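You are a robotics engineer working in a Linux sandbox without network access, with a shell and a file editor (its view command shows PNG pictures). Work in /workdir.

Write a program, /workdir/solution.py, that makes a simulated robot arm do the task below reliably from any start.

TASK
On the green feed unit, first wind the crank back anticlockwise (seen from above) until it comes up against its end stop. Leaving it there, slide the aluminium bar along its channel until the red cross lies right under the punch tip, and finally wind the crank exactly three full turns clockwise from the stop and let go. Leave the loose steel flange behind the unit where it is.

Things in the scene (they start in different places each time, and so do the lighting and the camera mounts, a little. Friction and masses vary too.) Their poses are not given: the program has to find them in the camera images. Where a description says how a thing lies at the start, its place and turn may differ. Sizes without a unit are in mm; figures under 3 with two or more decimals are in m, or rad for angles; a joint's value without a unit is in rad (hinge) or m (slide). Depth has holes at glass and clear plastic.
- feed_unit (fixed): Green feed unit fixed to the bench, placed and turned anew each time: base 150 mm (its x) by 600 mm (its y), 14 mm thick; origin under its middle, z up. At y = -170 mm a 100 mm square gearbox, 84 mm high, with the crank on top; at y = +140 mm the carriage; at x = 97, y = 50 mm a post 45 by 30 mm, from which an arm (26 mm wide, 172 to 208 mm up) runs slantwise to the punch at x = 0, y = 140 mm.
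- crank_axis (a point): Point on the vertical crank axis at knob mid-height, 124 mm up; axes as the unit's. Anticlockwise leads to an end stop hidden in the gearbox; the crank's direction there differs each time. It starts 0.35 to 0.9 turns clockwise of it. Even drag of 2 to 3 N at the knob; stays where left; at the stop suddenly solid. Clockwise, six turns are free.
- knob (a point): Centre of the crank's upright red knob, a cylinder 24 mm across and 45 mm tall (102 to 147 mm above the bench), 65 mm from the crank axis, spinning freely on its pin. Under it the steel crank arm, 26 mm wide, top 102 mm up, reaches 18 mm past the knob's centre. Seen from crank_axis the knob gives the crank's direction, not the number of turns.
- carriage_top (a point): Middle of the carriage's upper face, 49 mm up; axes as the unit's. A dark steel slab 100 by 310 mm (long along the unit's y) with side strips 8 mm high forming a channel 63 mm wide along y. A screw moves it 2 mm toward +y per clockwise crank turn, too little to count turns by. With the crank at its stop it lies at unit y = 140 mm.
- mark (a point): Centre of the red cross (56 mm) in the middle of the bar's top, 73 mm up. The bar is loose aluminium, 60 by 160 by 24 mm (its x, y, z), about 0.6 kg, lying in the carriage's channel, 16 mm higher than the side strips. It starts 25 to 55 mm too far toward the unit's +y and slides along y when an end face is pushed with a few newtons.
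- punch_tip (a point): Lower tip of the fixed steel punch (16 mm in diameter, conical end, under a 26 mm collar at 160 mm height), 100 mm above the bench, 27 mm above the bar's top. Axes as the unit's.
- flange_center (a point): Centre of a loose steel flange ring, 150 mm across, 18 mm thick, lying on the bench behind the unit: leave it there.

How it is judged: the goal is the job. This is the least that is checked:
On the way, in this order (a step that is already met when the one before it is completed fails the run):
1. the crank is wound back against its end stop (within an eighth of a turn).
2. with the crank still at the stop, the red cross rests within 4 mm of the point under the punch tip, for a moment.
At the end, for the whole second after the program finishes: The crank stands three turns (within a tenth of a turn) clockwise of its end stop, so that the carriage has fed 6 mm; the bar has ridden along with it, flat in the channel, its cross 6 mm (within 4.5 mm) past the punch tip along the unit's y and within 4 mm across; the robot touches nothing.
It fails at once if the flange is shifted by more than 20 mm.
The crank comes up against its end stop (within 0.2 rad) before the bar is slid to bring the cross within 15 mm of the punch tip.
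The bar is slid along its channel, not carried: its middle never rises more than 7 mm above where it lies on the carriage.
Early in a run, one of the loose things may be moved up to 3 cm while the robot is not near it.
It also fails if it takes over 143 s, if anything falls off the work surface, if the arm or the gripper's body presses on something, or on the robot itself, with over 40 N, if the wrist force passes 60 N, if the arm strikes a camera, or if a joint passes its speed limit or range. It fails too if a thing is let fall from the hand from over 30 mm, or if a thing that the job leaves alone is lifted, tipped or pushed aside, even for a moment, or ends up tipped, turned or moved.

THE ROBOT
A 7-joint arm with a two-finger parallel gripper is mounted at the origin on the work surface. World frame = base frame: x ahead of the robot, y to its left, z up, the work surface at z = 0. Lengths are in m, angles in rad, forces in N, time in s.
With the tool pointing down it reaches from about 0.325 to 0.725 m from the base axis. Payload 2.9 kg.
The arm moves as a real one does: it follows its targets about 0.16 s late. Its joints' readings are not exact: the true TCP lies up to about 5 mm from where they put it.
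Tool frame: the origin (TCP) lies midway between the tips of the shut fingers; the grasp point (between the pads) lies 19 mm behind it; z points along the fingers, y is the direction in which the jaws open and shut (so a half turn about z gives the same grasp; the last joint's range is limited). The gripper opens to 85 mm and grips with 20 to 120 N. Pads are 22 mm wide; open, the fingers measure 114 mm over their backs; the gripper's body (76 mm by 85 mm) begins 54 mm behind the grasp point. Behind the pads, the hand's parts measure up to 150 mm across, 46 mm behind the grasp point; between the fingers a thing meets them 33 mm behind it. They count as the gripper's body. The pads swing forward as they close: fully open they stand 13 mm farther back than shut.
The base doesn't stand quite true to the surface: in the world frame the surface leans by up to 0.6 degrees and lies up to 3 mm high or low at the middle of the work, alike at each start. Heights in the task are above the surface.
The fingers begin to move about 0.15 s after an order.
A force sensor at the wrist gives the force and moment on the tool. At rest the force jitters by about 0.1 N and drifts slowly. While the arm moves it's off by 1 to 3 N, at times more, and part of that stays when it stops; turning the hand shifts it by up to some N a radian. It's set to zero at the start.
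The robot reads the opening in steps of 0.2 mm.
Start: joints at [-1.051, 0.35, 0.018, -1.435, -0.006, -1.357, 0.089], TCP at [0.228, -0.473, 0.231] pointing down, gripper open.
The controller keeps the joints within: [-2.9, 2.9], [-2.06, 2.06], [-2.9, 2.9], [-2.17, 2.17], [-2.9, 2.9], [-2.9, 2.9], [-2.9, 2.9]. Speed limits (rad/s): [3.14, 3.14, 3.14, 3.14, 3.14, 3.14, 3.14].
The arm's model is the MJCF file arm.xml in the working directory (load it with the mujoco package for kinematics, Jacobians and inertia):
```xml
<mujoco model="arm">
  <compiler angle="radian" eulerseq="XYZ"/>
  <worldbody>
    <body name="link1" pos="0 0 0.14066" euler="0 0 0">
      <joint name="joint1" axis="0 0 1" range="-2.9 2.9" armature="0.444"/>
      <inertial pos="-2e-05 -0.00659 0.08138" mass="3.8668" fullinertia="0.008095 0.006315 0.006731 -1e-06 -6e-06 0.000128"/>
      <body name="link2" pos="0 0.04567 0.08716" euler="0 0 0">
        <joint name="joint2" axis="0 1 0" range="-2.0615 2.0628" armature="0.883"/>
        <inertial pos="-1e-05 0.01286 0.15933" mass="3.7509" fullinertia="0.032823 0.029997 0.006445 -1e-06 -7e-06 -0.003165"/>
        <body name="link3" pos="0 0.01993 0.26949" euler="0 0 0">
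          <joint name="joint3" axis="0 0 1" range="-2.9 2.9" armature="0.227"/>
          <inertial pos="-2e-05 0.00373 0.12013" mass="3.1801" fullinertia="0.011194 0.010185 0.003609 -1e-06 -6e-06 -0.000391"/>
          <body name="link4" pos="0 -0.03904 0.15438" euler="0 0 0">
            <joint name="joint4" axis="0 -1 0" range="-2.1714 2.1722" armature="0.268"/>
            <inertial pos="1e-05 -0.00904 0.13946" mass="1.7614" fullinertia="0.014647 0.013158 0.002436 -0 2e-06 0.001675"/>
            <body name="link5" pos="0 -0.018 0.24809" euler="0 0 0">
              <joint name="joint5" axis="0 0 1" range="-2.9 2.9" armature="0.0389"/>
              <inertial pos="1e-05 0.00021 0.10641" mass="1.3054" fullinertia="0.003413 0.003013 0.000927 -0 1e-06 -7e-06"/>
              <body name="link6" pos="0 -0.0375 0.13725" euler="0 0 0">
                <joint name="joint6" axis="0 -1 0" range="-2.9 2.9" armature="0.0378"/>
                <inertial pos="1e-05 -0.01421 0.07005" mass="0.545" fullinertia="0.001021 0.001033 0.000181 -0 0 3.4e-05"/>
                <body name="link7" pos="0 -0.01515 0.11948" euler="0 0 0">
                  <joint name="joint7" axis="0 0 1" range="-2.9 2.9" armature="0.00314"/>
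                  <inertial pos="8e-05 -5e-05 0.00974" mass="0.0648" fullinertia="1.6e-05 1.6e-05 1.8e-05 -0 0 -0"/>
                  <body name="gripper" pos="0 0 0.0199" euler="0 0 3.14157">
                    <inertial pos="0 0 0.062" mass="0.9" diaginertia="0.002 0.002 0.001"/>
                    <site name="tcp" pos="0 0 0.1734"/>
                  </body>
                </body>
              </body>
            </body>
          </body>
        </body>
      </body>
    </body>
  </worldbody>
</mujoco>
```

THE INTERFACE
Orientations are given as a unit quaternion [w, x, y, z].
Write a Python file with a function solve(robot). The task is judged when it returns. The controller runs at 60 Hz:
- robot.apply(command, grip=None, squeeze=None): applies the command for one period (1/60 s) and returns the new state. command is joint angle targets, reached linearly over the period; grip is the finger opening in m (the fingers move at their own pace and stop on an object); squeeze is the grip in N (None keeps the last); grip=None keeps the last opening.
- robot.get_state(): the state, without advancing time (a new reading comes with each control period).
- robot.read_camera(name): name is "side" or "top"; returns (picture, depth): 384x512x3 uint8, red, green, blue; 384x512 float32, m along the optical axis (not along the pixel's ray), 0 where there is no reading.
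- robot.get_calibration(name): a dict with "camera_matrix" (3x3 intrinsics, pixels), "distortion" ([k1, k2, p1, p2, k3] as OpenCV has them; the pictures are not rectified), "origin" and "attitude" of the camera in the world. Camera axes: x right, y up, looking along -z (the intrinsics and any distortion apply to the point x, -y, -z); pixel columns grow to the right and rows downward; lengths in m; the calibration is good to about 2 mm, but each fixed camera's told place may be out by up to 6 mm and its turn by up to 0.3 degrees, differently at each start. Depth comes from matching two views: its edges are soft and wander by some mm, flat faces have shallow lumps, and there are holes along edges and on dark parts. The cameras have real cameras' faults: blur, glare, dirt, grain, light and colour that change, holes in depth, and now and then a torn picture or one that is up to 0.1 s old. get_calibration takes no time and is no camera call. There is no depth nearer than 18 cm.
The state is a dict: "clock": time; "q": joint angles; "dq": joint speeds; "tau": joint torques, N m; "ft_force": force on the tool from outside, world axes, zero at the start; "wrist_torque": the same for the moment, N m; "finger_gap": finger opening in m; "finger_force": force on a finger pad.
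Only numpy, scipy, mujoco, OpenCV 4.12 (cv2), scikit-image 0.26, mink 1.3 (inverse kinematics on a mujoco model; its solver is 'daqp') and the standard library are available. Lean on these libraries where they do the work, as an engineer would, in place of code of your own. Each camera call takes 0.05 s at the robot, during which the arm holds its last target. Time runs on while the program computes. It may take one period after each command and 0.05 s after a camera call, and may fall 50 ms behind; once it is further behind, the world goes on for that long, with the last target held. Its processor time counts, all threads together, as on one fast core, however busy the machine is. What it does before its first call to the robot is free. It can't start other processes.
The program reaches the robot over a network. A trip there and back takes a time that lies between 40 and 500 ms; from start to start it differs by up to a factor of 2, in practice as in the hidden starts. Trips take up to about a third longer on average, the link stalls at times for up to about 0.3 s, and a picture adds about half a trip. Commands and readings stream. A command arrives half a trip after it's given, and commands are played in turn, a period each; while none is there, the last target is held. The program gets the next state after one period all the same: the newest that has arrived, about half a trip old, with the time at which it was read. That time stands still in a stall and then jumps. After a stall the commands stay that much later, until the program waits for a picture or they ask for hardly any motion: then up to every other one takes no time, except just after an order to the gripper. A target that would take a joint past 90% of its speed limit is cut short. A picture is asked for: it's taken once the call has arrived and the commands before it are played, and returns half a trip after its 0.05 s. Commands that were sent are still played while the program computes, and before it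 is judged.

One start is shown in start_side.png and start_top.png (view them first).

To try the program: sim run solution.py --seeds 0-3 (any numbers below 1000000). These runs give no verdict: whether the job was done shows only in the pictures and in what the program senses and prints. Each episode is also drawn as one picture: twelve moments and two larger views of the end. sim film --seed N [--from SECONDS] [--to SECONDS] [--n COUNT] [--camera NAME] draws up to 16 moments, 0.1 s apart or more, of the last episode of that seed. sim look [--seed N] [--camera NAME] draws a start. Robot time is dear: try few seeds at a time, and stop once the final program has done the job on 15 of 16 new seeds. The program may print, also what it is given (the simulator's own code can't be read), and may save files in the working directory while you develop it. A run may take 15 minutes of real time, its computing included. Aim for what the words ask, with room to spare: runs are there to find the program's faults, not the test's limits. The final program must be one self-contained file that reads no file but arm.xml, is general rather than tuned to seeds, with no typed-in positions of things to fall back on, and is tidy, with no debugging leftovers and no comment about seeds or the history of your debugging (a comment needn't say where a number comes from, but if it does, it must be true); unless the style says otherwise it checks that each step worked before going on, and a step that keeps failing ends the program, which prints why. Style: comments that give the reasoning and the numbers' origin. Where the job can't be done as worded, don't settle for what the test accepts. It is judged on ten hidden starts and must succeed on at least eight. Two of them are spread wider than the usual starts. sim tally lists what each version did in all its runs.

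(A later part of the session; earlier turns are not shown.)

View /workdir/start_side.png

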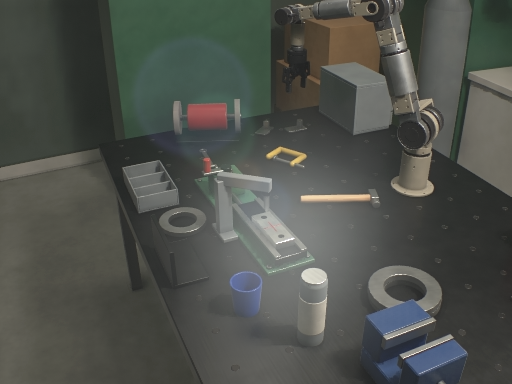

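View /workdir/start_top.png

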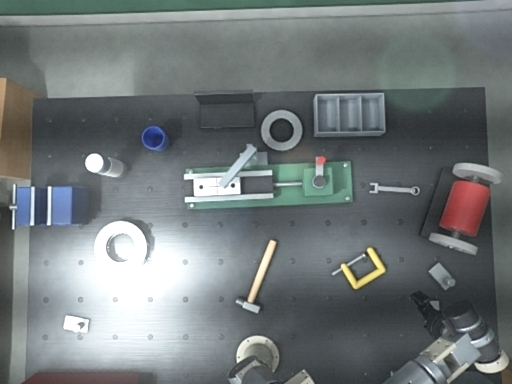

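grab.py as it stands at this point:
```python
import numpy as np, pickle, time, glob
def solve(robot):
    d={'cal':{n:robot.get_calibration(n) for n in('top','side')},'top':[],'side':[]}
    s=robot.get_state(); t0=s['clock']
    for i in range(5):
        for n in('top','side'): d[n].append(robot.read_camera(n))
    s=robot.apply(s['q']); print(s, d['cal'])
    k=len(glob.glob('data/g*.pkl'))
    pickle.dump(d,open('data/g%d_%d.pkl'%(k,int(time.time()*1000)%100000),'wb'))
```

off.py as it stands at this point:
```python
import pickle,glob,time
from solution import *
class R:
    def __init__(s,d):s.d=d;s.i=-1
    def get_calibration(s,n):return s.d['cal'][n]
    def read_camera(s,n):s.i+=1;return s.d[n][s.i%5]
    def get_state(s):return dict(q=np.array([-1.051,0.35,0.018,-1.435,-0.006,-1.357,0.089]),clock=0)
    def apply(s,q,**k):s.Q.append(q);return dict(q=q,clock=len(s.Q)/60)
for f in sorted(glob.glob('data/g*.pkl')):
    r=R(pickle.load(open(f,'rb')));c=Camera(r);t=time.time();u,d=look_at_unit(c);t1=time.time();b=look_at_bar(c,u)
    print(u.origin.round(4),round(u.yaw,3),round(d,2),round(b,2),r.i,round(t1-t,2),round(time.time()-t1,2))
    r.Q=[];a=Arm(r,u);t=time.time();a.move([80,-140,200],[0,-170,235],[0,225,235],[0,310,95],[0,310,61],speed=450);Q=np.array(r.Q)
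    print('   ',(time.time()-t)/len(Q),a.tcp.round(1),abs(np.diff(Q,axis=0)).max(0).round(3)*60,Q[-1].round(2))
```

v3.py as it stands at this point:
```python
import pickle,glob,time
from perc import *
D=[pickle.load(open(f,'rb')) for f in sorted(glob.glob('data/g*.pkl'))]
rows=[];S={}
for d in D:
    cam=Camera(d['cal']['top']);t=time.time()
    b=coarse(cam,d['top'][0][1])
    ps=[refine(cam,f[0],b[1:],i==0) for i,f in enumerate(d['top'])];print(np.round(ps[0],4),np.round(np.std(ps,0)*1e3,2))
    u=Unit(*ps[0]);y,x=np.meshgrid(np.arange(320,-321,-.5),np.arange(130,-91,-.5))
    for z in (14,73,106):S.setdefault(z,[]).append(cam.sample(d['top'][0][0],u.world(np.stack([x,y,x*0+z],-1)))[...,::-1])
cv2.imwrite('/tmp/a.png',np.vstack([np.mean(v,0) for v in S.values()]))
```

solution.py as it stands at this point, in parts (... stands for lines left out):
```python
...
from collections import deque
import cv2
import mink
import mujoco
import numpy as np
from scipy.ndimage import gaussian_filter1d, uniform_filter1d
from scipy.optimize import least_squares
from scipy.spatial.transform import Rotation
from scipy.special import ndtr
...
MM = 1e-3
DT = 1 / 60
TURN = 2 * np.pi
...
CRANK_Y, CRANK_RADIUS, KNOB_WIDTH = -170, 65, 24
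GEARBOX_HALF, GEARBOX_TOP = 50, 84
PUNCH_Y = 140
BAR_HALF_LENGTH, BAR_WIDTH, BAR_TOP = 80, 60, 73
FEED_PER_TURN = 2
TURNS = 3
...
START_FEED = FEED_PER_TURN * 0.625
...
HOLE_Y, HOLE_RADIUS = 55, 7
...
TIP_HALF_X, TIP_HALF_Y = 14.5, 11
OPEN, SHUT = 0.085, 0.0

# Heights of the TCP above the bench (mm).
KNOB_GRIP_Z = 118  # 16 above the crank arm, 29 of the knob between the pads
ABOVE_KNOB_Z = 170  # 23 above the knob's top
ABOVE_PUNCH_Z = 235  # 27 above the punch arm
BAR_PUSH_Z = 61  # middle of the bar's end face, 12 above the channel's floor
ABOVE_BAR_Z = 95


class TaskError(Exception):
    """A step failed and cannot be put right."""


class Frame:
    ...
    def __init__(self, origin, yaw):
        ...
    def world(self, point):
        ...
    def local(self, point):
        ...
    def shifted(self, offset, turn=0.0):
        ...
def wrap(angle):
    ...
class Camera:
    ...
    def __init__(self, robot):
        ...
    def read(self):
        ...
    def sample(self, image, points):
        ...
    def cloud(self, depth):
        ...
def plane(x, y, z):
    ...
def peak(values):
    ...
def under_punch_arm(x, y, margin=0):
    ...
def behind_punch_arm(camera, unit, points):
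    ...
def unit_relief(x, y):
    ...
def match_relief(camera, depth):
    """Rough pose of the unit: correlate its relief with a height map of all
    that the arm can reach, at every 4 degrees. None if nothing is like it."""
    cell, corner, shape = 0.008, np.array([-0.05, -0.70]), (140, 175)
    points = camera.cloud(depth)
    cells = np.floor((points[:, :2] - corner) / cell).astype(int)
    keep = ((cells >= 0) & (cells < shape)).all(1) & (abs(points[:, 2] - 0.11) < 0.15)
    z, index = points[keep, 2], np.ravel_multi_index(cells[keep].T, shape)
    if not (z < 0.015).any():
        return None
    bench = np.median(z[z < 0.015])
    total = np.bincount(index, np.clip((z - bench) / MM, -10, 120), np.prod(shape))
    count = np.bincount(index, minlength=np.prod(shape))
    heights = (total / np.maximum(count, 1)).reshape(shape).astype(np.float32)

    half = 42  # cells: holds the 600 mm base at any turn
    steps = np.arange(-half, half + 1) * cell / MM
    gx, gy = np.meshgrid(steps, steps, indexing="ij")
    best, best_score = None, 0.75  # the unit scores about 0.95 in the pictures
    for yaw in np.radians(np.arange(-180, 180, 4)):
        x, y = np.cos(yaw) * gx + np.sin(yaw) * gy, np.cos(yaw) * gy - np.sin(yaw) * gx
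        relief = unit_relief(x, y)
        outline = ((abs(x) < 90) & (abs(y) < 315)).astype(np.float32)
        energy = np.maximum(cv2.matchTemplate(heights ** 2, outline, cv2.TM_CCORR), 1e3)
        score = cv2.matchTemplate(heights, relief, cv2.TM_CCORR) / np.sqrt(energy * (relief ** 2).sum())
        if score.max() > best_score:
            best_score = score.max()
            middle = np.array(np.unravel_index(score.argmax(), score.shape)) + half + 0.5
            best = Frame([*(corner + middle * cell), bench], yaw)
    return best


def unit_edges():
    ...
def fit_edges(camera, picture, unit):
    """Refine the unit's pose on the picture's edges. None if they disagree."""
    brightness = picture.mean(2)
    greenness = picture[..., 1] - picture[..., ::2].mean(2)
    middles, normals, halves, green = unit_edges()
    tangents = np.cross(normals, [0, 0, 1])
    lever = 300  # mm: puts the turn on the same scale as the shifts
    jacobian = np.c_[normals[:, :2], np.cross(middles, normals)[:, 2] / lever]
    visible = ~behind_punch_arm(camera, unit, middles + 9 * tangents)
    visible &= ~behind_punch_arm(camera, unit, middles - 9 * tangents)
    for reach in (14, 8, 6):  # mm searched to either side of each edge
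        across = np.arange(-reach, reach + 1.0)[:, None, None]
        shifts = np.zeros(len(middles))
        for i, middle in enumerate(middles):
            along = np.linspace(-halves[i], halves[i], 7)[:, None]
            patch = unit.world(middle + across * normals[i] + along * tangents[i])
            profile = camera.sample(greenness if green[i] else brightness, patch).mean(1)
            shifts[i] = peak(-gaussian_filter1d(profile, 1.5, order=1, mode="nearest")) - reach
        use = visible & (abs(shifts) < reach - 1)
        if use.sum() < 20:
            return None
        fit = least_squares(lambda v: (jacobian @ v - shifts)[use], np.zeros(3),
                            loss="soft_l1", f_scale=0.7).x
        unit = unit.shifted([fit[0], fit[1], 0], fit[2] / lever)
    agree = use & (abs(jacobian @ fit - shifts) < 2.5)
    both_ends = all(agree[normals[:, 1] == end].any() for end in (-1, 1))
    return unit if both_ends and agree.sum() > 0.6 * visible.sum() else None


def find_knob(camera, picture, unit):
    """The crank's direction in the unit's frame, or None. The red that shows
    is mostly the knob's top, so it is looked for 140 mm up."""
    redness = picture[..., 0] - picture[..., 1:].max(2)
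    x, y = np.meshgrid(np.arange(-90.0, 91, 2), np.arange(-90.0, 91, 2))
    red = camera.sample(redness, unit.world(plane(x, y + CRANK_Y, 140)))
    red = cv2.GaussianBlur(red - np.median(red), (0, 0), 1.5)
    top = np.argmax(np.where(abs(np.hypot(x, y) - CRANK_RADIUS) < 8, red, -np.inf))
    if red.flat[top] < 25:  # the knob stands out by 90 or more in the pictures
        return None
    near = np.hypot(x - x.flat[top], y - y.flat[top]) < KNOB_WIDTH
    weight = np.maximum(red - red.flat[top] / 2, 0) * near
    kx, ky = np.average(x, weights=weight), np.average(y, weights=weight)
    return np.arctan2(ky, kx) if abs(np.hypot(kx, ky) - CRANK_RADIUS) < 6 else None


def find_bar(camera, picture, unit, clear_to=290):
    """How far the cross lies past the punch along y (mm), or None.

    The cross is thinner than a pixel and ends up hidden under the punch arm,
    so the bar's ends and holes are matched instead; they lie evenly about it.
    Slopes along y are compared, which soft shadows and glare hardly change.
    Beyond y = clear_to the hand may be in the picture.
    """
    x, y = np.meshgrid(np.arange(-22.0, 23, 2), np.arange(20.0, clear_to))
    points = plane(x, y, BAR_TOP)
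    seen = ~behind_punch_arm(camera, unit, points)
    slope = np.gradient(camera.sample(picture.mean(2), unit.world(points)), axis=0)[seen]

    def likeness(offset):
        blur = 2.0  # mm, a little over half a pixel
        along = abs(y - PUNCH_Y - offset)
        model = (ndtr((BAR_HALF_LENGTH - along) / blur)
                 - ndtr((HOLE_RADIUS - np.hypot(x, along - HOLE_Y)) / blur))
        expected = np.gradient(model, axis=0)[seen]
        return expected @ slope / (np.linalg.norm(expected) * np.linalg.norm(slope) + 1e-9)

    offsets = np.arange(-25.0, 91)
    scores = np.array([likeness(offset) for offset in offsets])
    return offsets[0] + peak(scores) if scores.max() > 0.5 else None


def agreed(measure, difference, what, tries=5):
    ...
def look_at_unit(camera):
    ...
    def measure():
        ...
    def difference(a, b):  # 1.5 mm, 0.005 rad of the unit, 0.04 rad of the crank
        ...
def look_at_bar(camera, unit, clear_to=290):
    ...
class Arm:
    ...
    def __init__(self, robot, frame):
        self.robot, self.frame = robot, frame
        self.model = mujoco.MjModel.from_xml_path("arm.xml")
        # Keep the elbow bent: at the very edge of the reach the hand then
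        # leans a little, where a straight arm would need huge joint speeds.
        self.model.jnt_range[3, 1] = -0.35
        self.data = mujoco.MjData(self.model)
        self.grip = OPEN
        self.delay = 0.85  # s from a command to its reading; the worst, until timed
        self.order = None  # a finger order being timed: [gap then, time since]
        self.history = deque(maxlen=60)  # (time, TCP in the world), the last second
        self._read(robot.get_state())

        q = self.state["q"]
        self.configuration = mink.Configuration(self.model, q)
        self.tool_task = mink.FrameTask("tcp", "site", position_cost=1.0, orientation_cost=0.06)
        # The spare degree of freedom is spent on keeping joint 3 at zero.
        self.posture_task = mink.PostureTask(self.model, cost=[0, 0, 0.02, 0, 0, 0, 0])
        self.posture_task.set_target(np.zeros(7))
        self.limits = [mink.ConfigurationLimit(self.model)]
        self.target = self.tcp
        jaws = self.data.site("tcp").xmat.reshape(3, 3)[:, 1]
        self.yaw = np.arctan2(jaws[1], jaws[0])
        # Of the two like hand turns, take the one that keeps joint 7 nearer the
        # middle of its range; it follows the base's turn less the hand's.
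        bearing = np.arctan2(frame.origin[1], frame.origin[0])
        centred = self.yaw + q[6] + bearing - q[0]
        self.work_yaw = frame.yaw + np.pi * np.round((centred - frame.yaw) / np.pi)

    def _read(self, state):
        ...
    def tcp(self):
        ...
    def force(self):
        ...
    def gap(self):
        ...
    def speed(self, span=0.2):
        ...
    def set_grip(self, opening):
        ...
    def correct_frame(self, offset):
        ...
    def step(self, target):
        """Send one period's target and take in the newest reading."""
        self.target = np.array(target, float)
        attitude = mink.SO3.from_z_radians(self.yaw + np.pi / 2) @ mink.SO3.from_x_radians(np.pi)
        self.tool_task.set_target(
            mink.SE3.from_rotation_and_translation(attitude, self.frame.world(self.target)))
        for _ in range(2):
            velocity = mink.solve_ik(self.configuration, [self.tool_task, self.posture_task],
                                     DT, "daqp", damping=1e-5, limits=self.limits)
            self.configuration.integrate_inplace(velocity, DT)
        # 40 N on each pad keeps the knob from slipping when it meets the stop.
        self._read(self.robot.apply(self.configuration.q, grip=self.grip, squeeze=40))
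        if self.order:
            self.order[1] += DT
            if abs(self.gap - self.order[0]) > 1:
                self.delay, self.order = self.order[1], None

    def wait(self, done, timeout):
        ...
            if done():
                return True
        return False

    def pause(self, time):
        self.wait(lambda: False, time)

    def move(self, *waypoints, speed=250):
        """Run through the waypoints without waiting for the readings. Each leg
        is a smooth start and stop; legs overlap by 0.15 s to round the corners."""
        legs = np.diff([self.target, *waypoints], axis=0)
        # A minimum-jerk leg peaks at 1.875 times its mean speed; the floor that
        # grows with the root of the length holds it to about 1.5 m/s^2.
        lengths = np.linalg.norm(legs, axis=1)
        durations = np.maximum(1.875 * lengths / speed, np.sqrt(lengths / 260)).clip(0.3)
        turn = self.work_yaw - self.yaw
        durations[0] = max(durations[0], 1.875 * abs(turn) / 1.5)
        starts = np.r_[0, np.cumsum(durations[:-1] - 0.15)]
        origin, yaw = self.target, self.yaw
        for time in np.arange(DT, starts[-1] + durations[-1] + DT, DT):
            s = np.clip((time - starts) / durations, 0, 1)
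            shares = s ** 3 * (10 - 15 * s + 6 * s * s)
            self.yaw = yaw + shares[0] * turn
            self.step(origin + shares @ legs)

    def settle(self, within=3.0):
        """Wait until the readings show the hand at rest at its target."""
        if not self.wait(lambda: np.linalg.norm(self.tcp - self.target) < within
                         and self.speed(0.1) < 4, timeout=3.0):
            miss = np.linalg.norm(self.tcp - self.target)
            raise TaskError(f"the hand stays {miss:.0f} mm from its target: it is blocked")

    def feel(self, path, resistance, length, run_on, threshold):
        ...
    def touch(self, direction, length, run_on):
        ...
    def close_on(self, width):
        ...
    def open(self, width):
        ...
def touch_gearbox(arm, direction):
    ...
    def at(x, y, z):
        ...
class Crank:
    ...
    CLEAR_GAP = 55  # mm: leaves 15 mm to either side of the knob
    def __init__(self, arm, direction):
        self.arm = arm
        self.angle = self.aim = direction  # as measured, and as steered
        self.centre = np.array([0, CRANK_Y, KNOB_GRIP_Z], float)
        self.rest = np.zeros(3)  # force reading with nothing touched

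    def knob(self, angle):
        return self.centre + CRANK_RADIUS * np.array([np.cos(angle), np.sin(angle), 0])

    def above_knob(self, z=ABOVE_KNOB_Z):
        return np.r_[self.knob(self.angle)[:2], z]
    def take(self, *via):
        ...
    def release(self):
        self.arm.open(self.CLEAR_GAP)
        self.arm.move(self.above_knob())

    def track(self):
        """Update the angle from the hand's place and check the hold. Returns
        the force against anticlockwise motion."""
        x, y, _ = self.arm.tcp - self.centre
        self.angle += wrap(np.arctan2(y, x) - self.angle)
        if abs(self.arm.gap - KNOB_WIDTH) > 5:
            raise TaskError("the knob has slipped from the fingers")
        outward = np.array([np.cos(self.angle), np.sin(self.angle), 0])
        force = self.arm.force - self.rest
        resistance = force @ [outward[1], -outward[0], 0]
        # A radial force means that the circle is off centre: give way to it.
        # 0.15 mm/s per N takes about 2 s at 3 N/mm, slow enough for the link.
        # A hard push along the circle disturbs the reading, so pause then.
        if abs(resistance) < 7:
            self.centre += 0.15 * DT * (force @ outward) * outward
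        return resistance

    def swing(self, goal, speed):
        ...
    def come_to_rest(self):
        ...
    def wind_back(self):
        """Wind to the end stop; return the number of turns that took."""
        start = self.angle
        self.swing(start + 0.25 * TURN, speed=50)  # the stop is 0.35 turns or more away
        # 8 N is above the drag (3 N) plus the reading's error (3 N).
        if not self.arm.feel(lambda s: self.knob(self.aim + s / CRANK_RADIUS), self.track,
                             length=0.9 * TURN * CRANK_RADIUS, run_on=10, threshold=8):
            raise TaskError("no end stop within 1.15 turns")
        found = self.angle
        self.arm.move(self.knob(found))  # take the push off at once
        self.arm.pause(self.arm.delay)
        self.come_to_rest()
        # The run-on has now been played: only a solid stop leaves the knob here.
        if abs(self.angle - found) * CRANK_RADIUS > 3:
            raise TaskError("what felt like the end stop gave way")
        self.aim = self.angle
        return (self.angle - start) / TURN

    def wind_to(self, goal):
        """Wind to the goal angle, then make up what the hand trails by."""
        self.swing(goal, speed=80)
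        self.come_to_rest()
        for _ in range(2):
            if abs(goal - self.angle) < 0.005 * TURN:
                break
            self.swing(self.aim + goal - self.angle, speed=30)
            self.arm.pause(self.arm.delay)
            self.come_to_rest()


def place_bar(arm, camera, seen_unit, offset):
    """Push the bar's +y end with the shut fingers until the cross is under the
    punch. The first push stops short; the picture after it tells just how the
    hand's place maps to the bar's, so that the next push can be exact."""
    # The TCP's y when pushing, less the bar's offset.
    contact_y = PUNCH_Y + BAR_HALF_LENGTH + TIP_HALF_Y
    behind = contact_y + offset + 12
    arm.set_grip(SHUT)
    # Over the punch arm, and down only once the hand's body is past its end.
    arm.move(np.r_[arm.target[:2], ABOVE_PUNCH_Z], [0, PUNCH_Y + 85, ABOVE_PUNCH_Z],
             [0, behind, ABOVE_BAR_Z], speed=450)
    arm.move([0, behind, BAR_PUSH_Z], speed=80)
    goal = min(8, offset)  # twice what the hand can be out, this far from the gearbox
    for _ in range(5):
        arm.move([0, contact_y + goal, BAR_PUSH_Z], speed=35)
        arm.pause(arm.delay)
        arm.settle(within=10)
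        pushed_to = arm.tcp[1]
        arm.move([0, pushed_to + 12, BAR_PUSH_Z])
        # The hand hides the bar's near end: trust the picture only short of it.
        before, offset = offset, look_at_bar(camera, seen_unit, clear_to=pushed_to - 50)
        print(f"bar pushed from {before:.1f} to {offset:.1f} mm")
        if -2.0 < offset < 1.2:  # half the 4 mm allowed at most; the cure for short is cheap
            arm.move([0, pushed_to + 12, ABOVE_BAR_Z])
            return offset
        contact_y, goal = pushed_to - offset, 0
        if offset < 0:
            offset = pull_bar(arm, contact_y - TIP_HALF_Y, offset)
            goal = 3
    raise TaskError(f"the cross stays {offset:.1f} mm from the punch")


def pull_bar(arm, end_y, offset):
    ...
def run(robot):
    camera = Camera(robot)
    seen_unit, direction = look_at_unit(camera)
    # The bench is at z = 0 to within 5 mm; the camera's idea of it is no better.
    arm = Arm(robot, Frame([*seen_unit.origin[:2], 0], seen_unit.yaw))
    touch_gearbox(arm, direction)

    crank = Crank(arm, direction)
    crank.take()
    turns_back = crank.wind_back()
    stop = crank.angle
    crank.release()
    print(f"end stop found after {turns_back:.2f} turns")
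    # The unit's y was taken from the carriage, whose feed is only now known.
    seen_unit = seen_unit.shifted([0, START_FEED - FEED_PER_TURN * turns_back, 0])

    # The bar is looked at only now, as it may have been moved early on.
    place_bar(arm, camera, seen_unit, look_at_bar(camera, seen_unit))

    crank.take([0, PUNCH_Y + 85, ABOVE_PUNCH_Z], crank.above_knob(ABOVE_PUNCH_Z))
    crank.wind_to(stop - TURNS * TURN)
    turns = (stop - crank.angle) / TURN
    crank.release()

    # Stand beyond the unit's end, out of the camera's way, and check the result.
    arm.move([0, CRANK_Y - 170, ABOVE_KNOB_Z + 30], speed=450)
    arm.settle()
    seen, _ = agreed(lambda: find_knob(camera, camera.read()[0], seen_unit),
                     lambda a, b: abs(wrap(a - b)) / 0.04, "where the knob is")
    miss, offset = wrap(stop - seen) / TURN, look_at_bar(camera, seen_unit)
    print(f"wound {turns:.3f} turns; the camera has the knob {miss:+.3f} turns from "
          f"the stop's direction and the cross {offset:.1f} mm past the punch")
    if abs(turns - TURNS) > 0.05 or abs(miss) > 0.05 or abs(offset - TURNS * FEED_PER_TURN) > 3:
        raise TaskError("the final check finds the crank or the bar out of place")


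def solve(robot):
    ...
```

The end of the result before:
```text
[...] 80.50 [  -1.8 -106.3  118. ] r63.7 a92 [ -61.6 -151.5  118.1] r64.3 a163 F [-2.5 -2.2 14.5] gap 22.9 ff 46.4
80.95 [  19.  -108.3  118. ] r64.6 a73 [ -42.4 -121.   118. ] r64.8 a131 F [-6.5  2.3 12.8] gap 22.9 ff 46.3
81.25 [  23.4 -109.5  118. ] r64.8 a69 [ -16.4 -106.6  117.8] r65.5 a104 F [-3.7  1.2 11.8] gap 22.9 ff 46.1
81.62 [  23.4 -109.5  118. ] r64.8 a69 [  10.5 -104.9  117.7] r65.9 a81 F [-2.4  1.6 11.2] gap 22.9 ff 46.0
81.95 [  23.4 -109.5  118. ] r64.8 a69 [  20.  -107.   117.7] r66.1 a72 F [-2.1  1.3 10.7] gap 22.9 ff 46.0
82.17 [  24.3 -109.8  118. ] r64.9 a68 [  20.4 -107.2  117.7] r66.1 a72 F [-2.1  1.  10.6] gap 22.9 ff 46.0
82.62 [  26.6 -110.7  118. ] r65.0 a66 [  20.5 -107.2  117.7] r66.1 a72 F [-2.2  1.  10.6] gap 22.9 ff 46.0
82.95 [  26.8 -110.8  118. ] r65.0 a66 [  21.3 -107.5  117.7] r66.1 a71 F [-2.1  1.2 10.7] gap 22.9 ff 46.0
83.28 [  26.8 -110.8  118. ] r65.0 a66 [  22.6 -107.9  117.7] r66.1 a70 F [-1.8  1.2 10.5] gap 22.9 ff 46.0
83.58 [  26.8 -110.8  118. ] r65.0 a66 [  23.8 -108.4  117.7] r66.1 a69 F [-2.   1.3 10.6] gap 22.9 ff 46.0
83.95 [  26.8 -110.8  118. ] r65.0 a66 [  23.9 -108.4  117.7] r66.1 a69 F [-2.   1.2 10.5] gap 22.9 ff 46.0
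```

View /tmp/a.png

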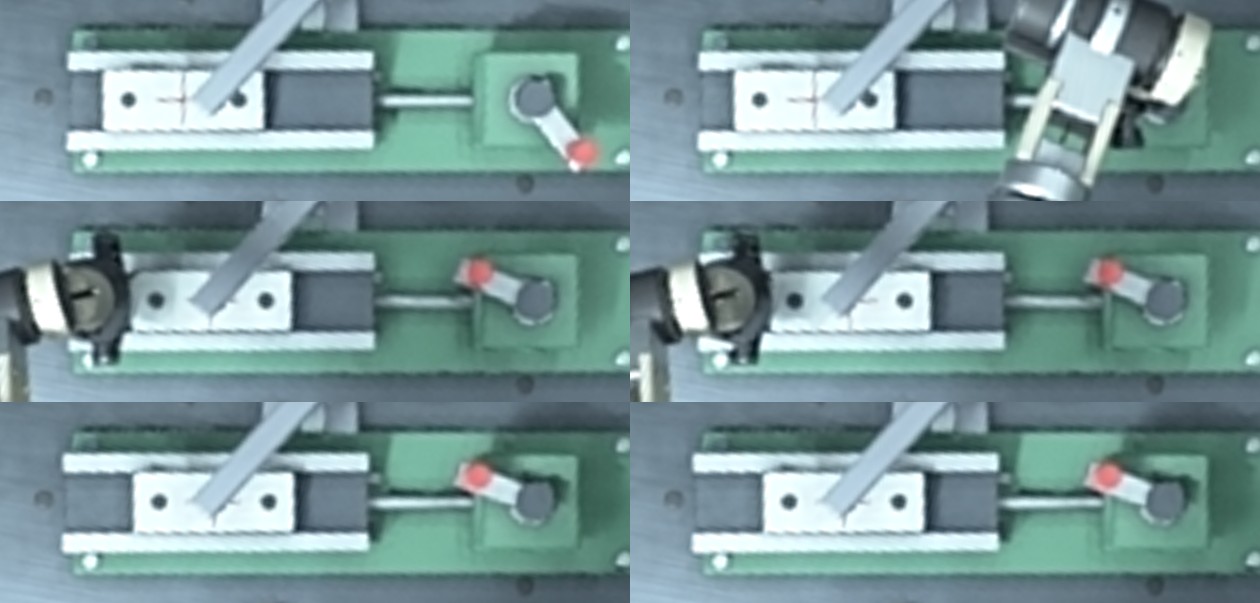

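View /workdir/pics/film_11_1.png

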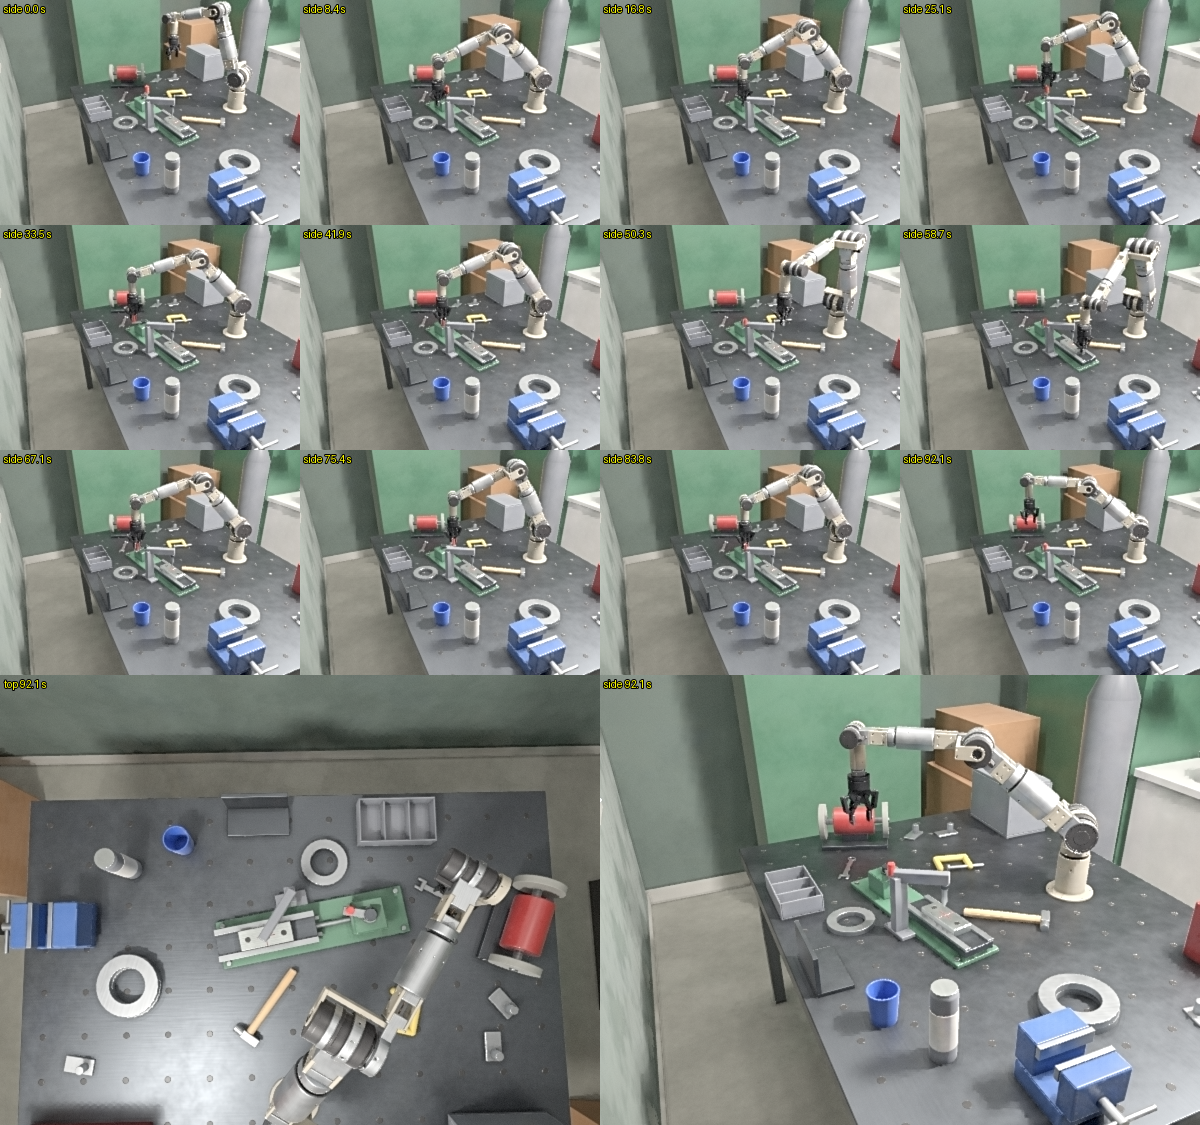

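```bash
cd /workdir; time sim look --seed 100 --camera top; for s in $(seq 101 147); do sim look --seed $s --camera top; done | tail -3; ls pics | tail -5
```

```text
picture: /workdir/pics/look_1.png
picture: /workdir/pics/look_46.png
picture: /workdir/pics/look_47.png
picture: /workdir/pics/look_48.png
look_6.png
look_7.png
look_8.png
look_9.png
part_0_1.png

real	0m1.936s
user	0m0.023s
sys	0m0.004s
```

```bash
cd /workdir; python -c "
import cv2,numpy as np
I=[cv2.imread('pics/look_%d.png'%i) for i in range(1,49)];print(I[0].shape)
I=[cv2.putText(a[120:290,110:400].copy(),str(100+i),(2,14),0,.5,(0,255,255)) for i,a in enumerate(I)]
cv2.imwrite('/tmp/a.png',np.vstack([np.hstack(I[i:i+6]) for i in range(0,48,6)]))"
```

View /tmp/a.png

```text
(384, 512, 3)
```

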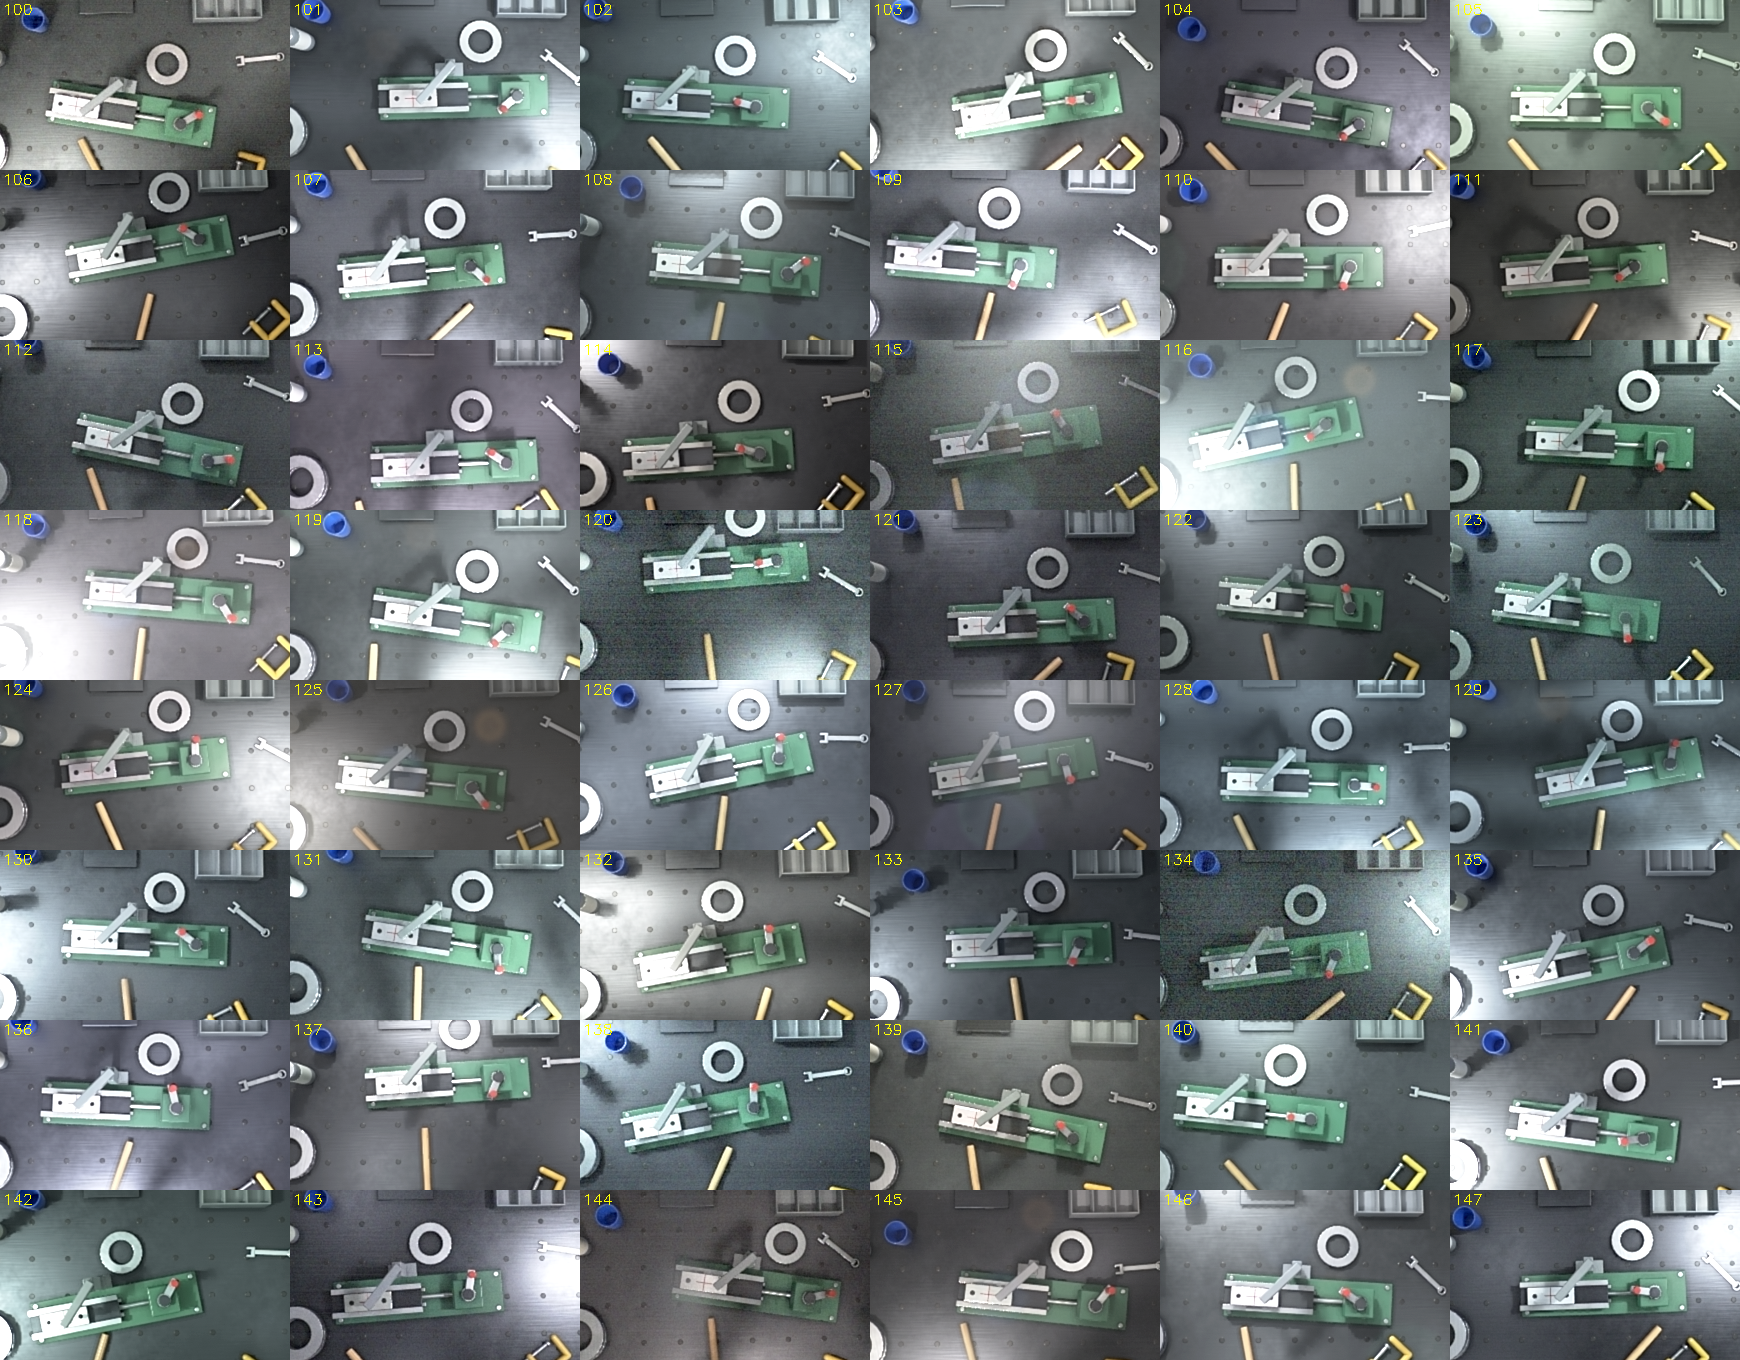

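```bash
cd /workdir; cat > grab.py <<'E'
import pickle
def solve(robot):
    d={'cal':{'top':robot.get_calibration('top')},'top':[robot.read_camera('top') for i in range(4)]}
    n='data/h%d.pkl'%int(d['cal']['top']['origin'][0]*1e6);print(n)
    pickle.dump(d,open(n,'wb'))
E
for s in 115-116 118 120 125 134 144; do sim run grab.py --seeds $s | grep -E 'ran|data'; done
cat > ed.py <<'E'
s=open('solution.py').read()
def rep(a,b):
    global s
    assert s.count(a)==1,(s.count(a),a); s=s.replace(a,b)
def between(a,b,new):
    global s
    i=s.index(a); j=s.index(b,i); s=s[:i]+new+s[j:]
rep('''        self.rest = np.zeros(3)  # force reading with nothing touched

    def knob(self, angle):
        return self.centre + CRANK_RADIUS * np.array([np.cos(angle), np.sin(angle), 0])
''','''        self.rest = np.zeros(3)  # force reading with nothing touched
        self.give = np.zeros(3)  # how far the steered circle has yielded to forces

    def knob(self, angle):
        radius = CRANK_RADIUS * np.array([np.cos(angle), np.sin(angle), 0])
        return self.centre + self.give + radius
''')
rep('''        self.arm.open(self.CLEAR_GAP)
        self.arm.move(self.above_knob())
''','''        self.arm.open(self.CLEAR_GAP)
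        self.give = np.zeros(3)
        self.arm.move(self.above_knob())
''')
between("        # A radial force means","        return resistance",'''        # A radial or upright force means that the circle is out of place: give
        # way to it. 0.15 mm/s per N takes about 2 s at 3 N/mm, slow enough for
        # the link. A hard push along the circle disturbs the reading, so pause.
        if abs(resistance) < 7:
            strain = (force @ outward) * outward + [0, 0, force[2]]
            self.give = np.clip(self.give + 0.15 * DT * strain, -6, 6)
''')
between("        # 8 N is above","    def wind_to",'''        # 8 N is above the drag (3 N) plus the reading's error (3 N).
        while self.arm.feel(lambda s: self.knob(self.aim + s / CRANK_RADIUS), self.track,
                            length=(start + 1.15 * TURN - self.aim) * CRANK_RADIUS,
                            run_on=10, threshold=8):
            self.aim = self.angle
            self.arm.move(self.knob(self.aim))  # take the push off at once
            # While the run-on is still being played, a true stop pushes back
            # ever harder and the knob gets no further, but for the pads' give.
            hardest, furthest = 0, self.angle
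            for _ in range(round(self.arm.delay / DT)):
                self.arm.step(self.arm.target)
                hardest, furthest = max(hardest, self.track()), max(furthest, self.angle)
            self.come_to_rest()
            if hardest > 8 and (furthest - self.aim) * CRANK_RADIUS < 5:
                return (self.angle - start) / TURN
            false_alarms += 1
            if false_alarms == 3:
                raise TaskError("the crank keeps catching, but on nothing solid")
        raise TaskError("no end stop within 1.15 turns")

''')
rep('''        start = self.angle
        self.swing(start + 0.25''','''        start, false_alarms = self.angle, 0
        self.swing(start + 0.25''')
rep("def settle(self, within=3.0)","def settle(self, within=4)")
rep('''        self.work_yaw = frame.yaw + np.pi * np.round((centred - frame.yaw) / np.pi)
''','''        self.work_yaw = frame.yaw + np.pi * np.round((centred - frame.yaw) / np.pi)
        self.home = self.history[-1][1], self.yaw
''')
rep("def move(self, *waypoints, speed=250):","def move(self, *waypoints, speed=250, yaw=None):")
rep("turn = self.work_yaw - self.yaw","turn = (self.work_yaw if yaw is None else yaw) - self.yaw")
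rep("origin, yaw = self.target, self.yaw","origin, first_yaw = self.target, self.yaw")
rep("self.yaw = yaw + shares[0] * turn","self.yaw = first_yaw + shares[0] * turn")
rep('''    def settle(self''','''    def go_home(self):
        """Return to the start pose, which is clear of the unit and the view."""
        point, yaw = self.home
        self.move(self.frame.local(point), speed=450, yaw=yaw)

    def settle(self''')
between("    # Stand beyond the unit's end","    seen, _ =",'''    arm.move(crank.above_knob(ABOVE_PUNCH_Z))
    arm.go_home()
''')
rep('''    # The bar is looked at only now, as it may have been moved early on.
''','''    # The bar is looked at only now, as it may have been moved early on; the
    # wrist, large in the picture, first steps aside, past the gearbox.
    arm.move([-60, CRANK_Y - 70, ABOVE_PUNCH_Z], speed=450)
''')
rep('''    arm.move(np.r_[arm.target[:2], ABOVE_PUNCH_Z], [0, PUNCH_Y + 85, ABOVE_PUNCH_Z],
             [0, behind, ABOVE_BAR_Z], speed=450)''','''    arm.move(PAST_PUNCH, [0, behind, ABOVE_BAR_Z], speed=450)''')
rep("crank.take([0, PUNCH_Y + 85, ABOVE_PUNCH_Z], ","crank.take(PAST_PUNCH, ")
rep('''ABOVE_BAR_Z = 95
''','''ABOVE_BAR_Z = 95  # 22 above the bar
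# From here the hand can go down: the punch arm reaches 18 mm past the punch, and
# the hand's body is 43 mm in half width, which leaves 24 mm.
PAST_PUNCH = (0, PUNCH_Y + 85, ABOVE_PUNCH_Z)
''')
rep("clear_to=pushed_to - 50","clear_to=pushed_to - 25")
rep("self.delay, self.order = self.order[1], None","self.delay, self.order = max(self.order[1], 0.2), None")
open('solution.py','w').write(s)
E
python ed.py
cat > off.py <<'E'
import pickle,glob,time
import solution as S
from solution import *
class R:
    def __init__(s,d):s.d=d;s.i=-1
    def get_calibration(s,n):return s.d['cal'][n]
    def read_camera(s,n):s.i+=1;return s.d[n][s.i%len(s.d[n])]
src=open('solution.py').read().replace("    return offsets[0] + peak","    SC.append(scores.max())\n    return offsets[0] + peak").replace("    if red.flat[top] < 25","    SC.append(red.flat[top])\n    if red.flat[top] < 25").replace("    return best\n","    SC.append(best_score)\n    return best\n").replace("    return unit if both","    SC.append(agree.sum()/visible.sum());SC.append(agree[normals[:,1]!=0].sum())\n    return unit if both")
SC=[];exec(src)
rows=[]
for f in sorted(glob.glob('data/[gh]*.pkl')):
    d=pickle.load(open(f,'rb'));r=R(d);c=Camera(r);o=[];sc=[]
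    for im,dep in d['top']:
        im=im.astype('f4');SC.clear()
        u=match_relief(c,dep);u=u and fit_edges(c,im,u)
        if u is None: print('FAIL',SC);continue
        k=find_knob(c,im,u);b=find_bar(c,im,u);o.append([*u.origin[:2]*1e3,u.yaw*300,(k or np.nan)*65,b or np.nan]);sc.append(SC[:])
    print(f[5:],np.round(np.mean(o,0),1),'ptp',np.ptp(o,axis=0).round(1),'scores',np.min(sc,0).round(2).tolist())
    if 'h' in f:
        y,x=np.meshgrid(np.arange(330,-300,-.7),np.arange(90,-91,-.7));I=np.ascontiguousarray(c.sample(im,u.world(plane(x,y,73.)))[...,::-1]).clip(0,255).astype('u1')
        for yy in(-80,-55,0,55,80):
            p=int((330-140-b-yy)/.7);cv2.line(I,(p,90),(p,105),(0,255,255))
        rows.append(I)
rows+=[rows[0]*0]*(len(rows)%2)
cv2.imwrite('/tmp/a.png',np.vstack([np.hstack(rows[i:i+2]) for i in range(0,len(rows),2)]))
E
python off.py
```

View /tmp/a.png

```text
seed 115: ran (4.18 s)
    data/h516119.pkl
seed 116: ran (4.01 s)
    data/h553410.pkl
seed 118: ran (3.17 s)
    data/h529969.pkl
seed 120: ran (3.98 s)
    data/h537193.pkl
seed 125: ran (3.23 s)
    data/h526048.pkl
seed 134: ran (3.14 s)
    data/h537283.pkl
seed 144: ran (3.61 s)
    data/h552088.pkl
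g0_49697.pkl [468.   33.9   9.4 -74.1  30. ] ptp [0.4 0.1 0.7 0.7 0.1] scores [0.93, 0.93, 8.0, 134.04, 0.91]
g1_49710.pkl [549.9  77.4 -59.1 -61.8  46.5] ptp [0.4 0.2 0.7 0.7 0.1] scores [0.94, 0.95, 8.0, 118.18, 0.89]
g2_50139.pkl [510.4 -10.4 -49.4  64.1  26.4] ptp [0.4 0.1 0.5 0.4 0.3] scores [0.95, 0.97, 8.0, 117.38, 0.85]
g3_51756.pkl [ 526.8  -60.    53.4 -161.8   37. ] ptp [0.3 0.1 0.4 0.4 0.1] scores [0.95, 0.93, 8.0, 130.79, 0.91]
g4_65306.pkl [605.6  13.4 -27.5 -46.7  26.3] ptp [0.4 0.1 0.6 0.5 0.1] scores [0.95, 0.92, 8.0, 137.23, 0.86]
g5_65800.pkl [464.1 -25.8 -32.4 152.9  49.2] ptp [0.1 0.1 0.2 0.2 0. ] scores [0.93, 0.92, 8.0, 149.7, 0.93]
g6_66385.pkl [486.5  79.3 -14.3 -69.2  34.6] ptp [0.4 0.2 0.5 1.3 0.2] scores [0.95, 0.92, 8.0, 122.6, 0.89]
g7_66758.pkl [ 5.460e+02  4.000e-01 -5.270e+01  1.368e+02  3.020e+01] ptp [0.1 0.  0.2 0.2 0.1] scores [0.94, 0.97, 8.0, 122.63, 0.95]
h516119.pkl [498.8 -24.5  38.1  33.4  37.4] ptp [0.4 0.1 0.4 0.5 0.1] scores [0.96, 0.85, 8.0, 62.85, 0.87]
h526048.pkl [ 480.6   34.1  -38.1 -155.4   50.4] ptp [0.5 0.1 0.8 0.7 0. ] scores [0.91, 0.95, 8.0, 80.98, 0.84]
h529969.pkl [ 532.4  -81.   -34.7 -164.6   53.4] ptp [0.2 0.2 0.3 0.3 0.2] scores [0.95, 0.88, 8.0, 120.81, 0.8]
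h537193.pkl [665.9 -44.3  18.  108.   35.8] ptp [0.1 0.1 0.4 0.1 0.1] scores [0.95, 0.93, 8.0, 127.35, 0.92]
h537283.pkl [468.4  28.5  33.2 168.7  44.2] ptp [0.5 0.3 0.6 0.4 0.4] scores [0.95, 0.93, 8.0, 119.01, 0.84]
h552088.pkl [ 512.3 -151.3  -48.9  -74.6   50. ] ptp [0.3 0.1 0.5 0.6 0.1] scores [0.95, 0.95, 8.0, 87.97, 0.78]
h553410.pkl [514.2  79.6  54.3 128.3  39.7] ptp [0.2 0.1 0.4 0.3 0. ] scores [0.91, 0.86, 6.0, 112.29, 0.61]
```

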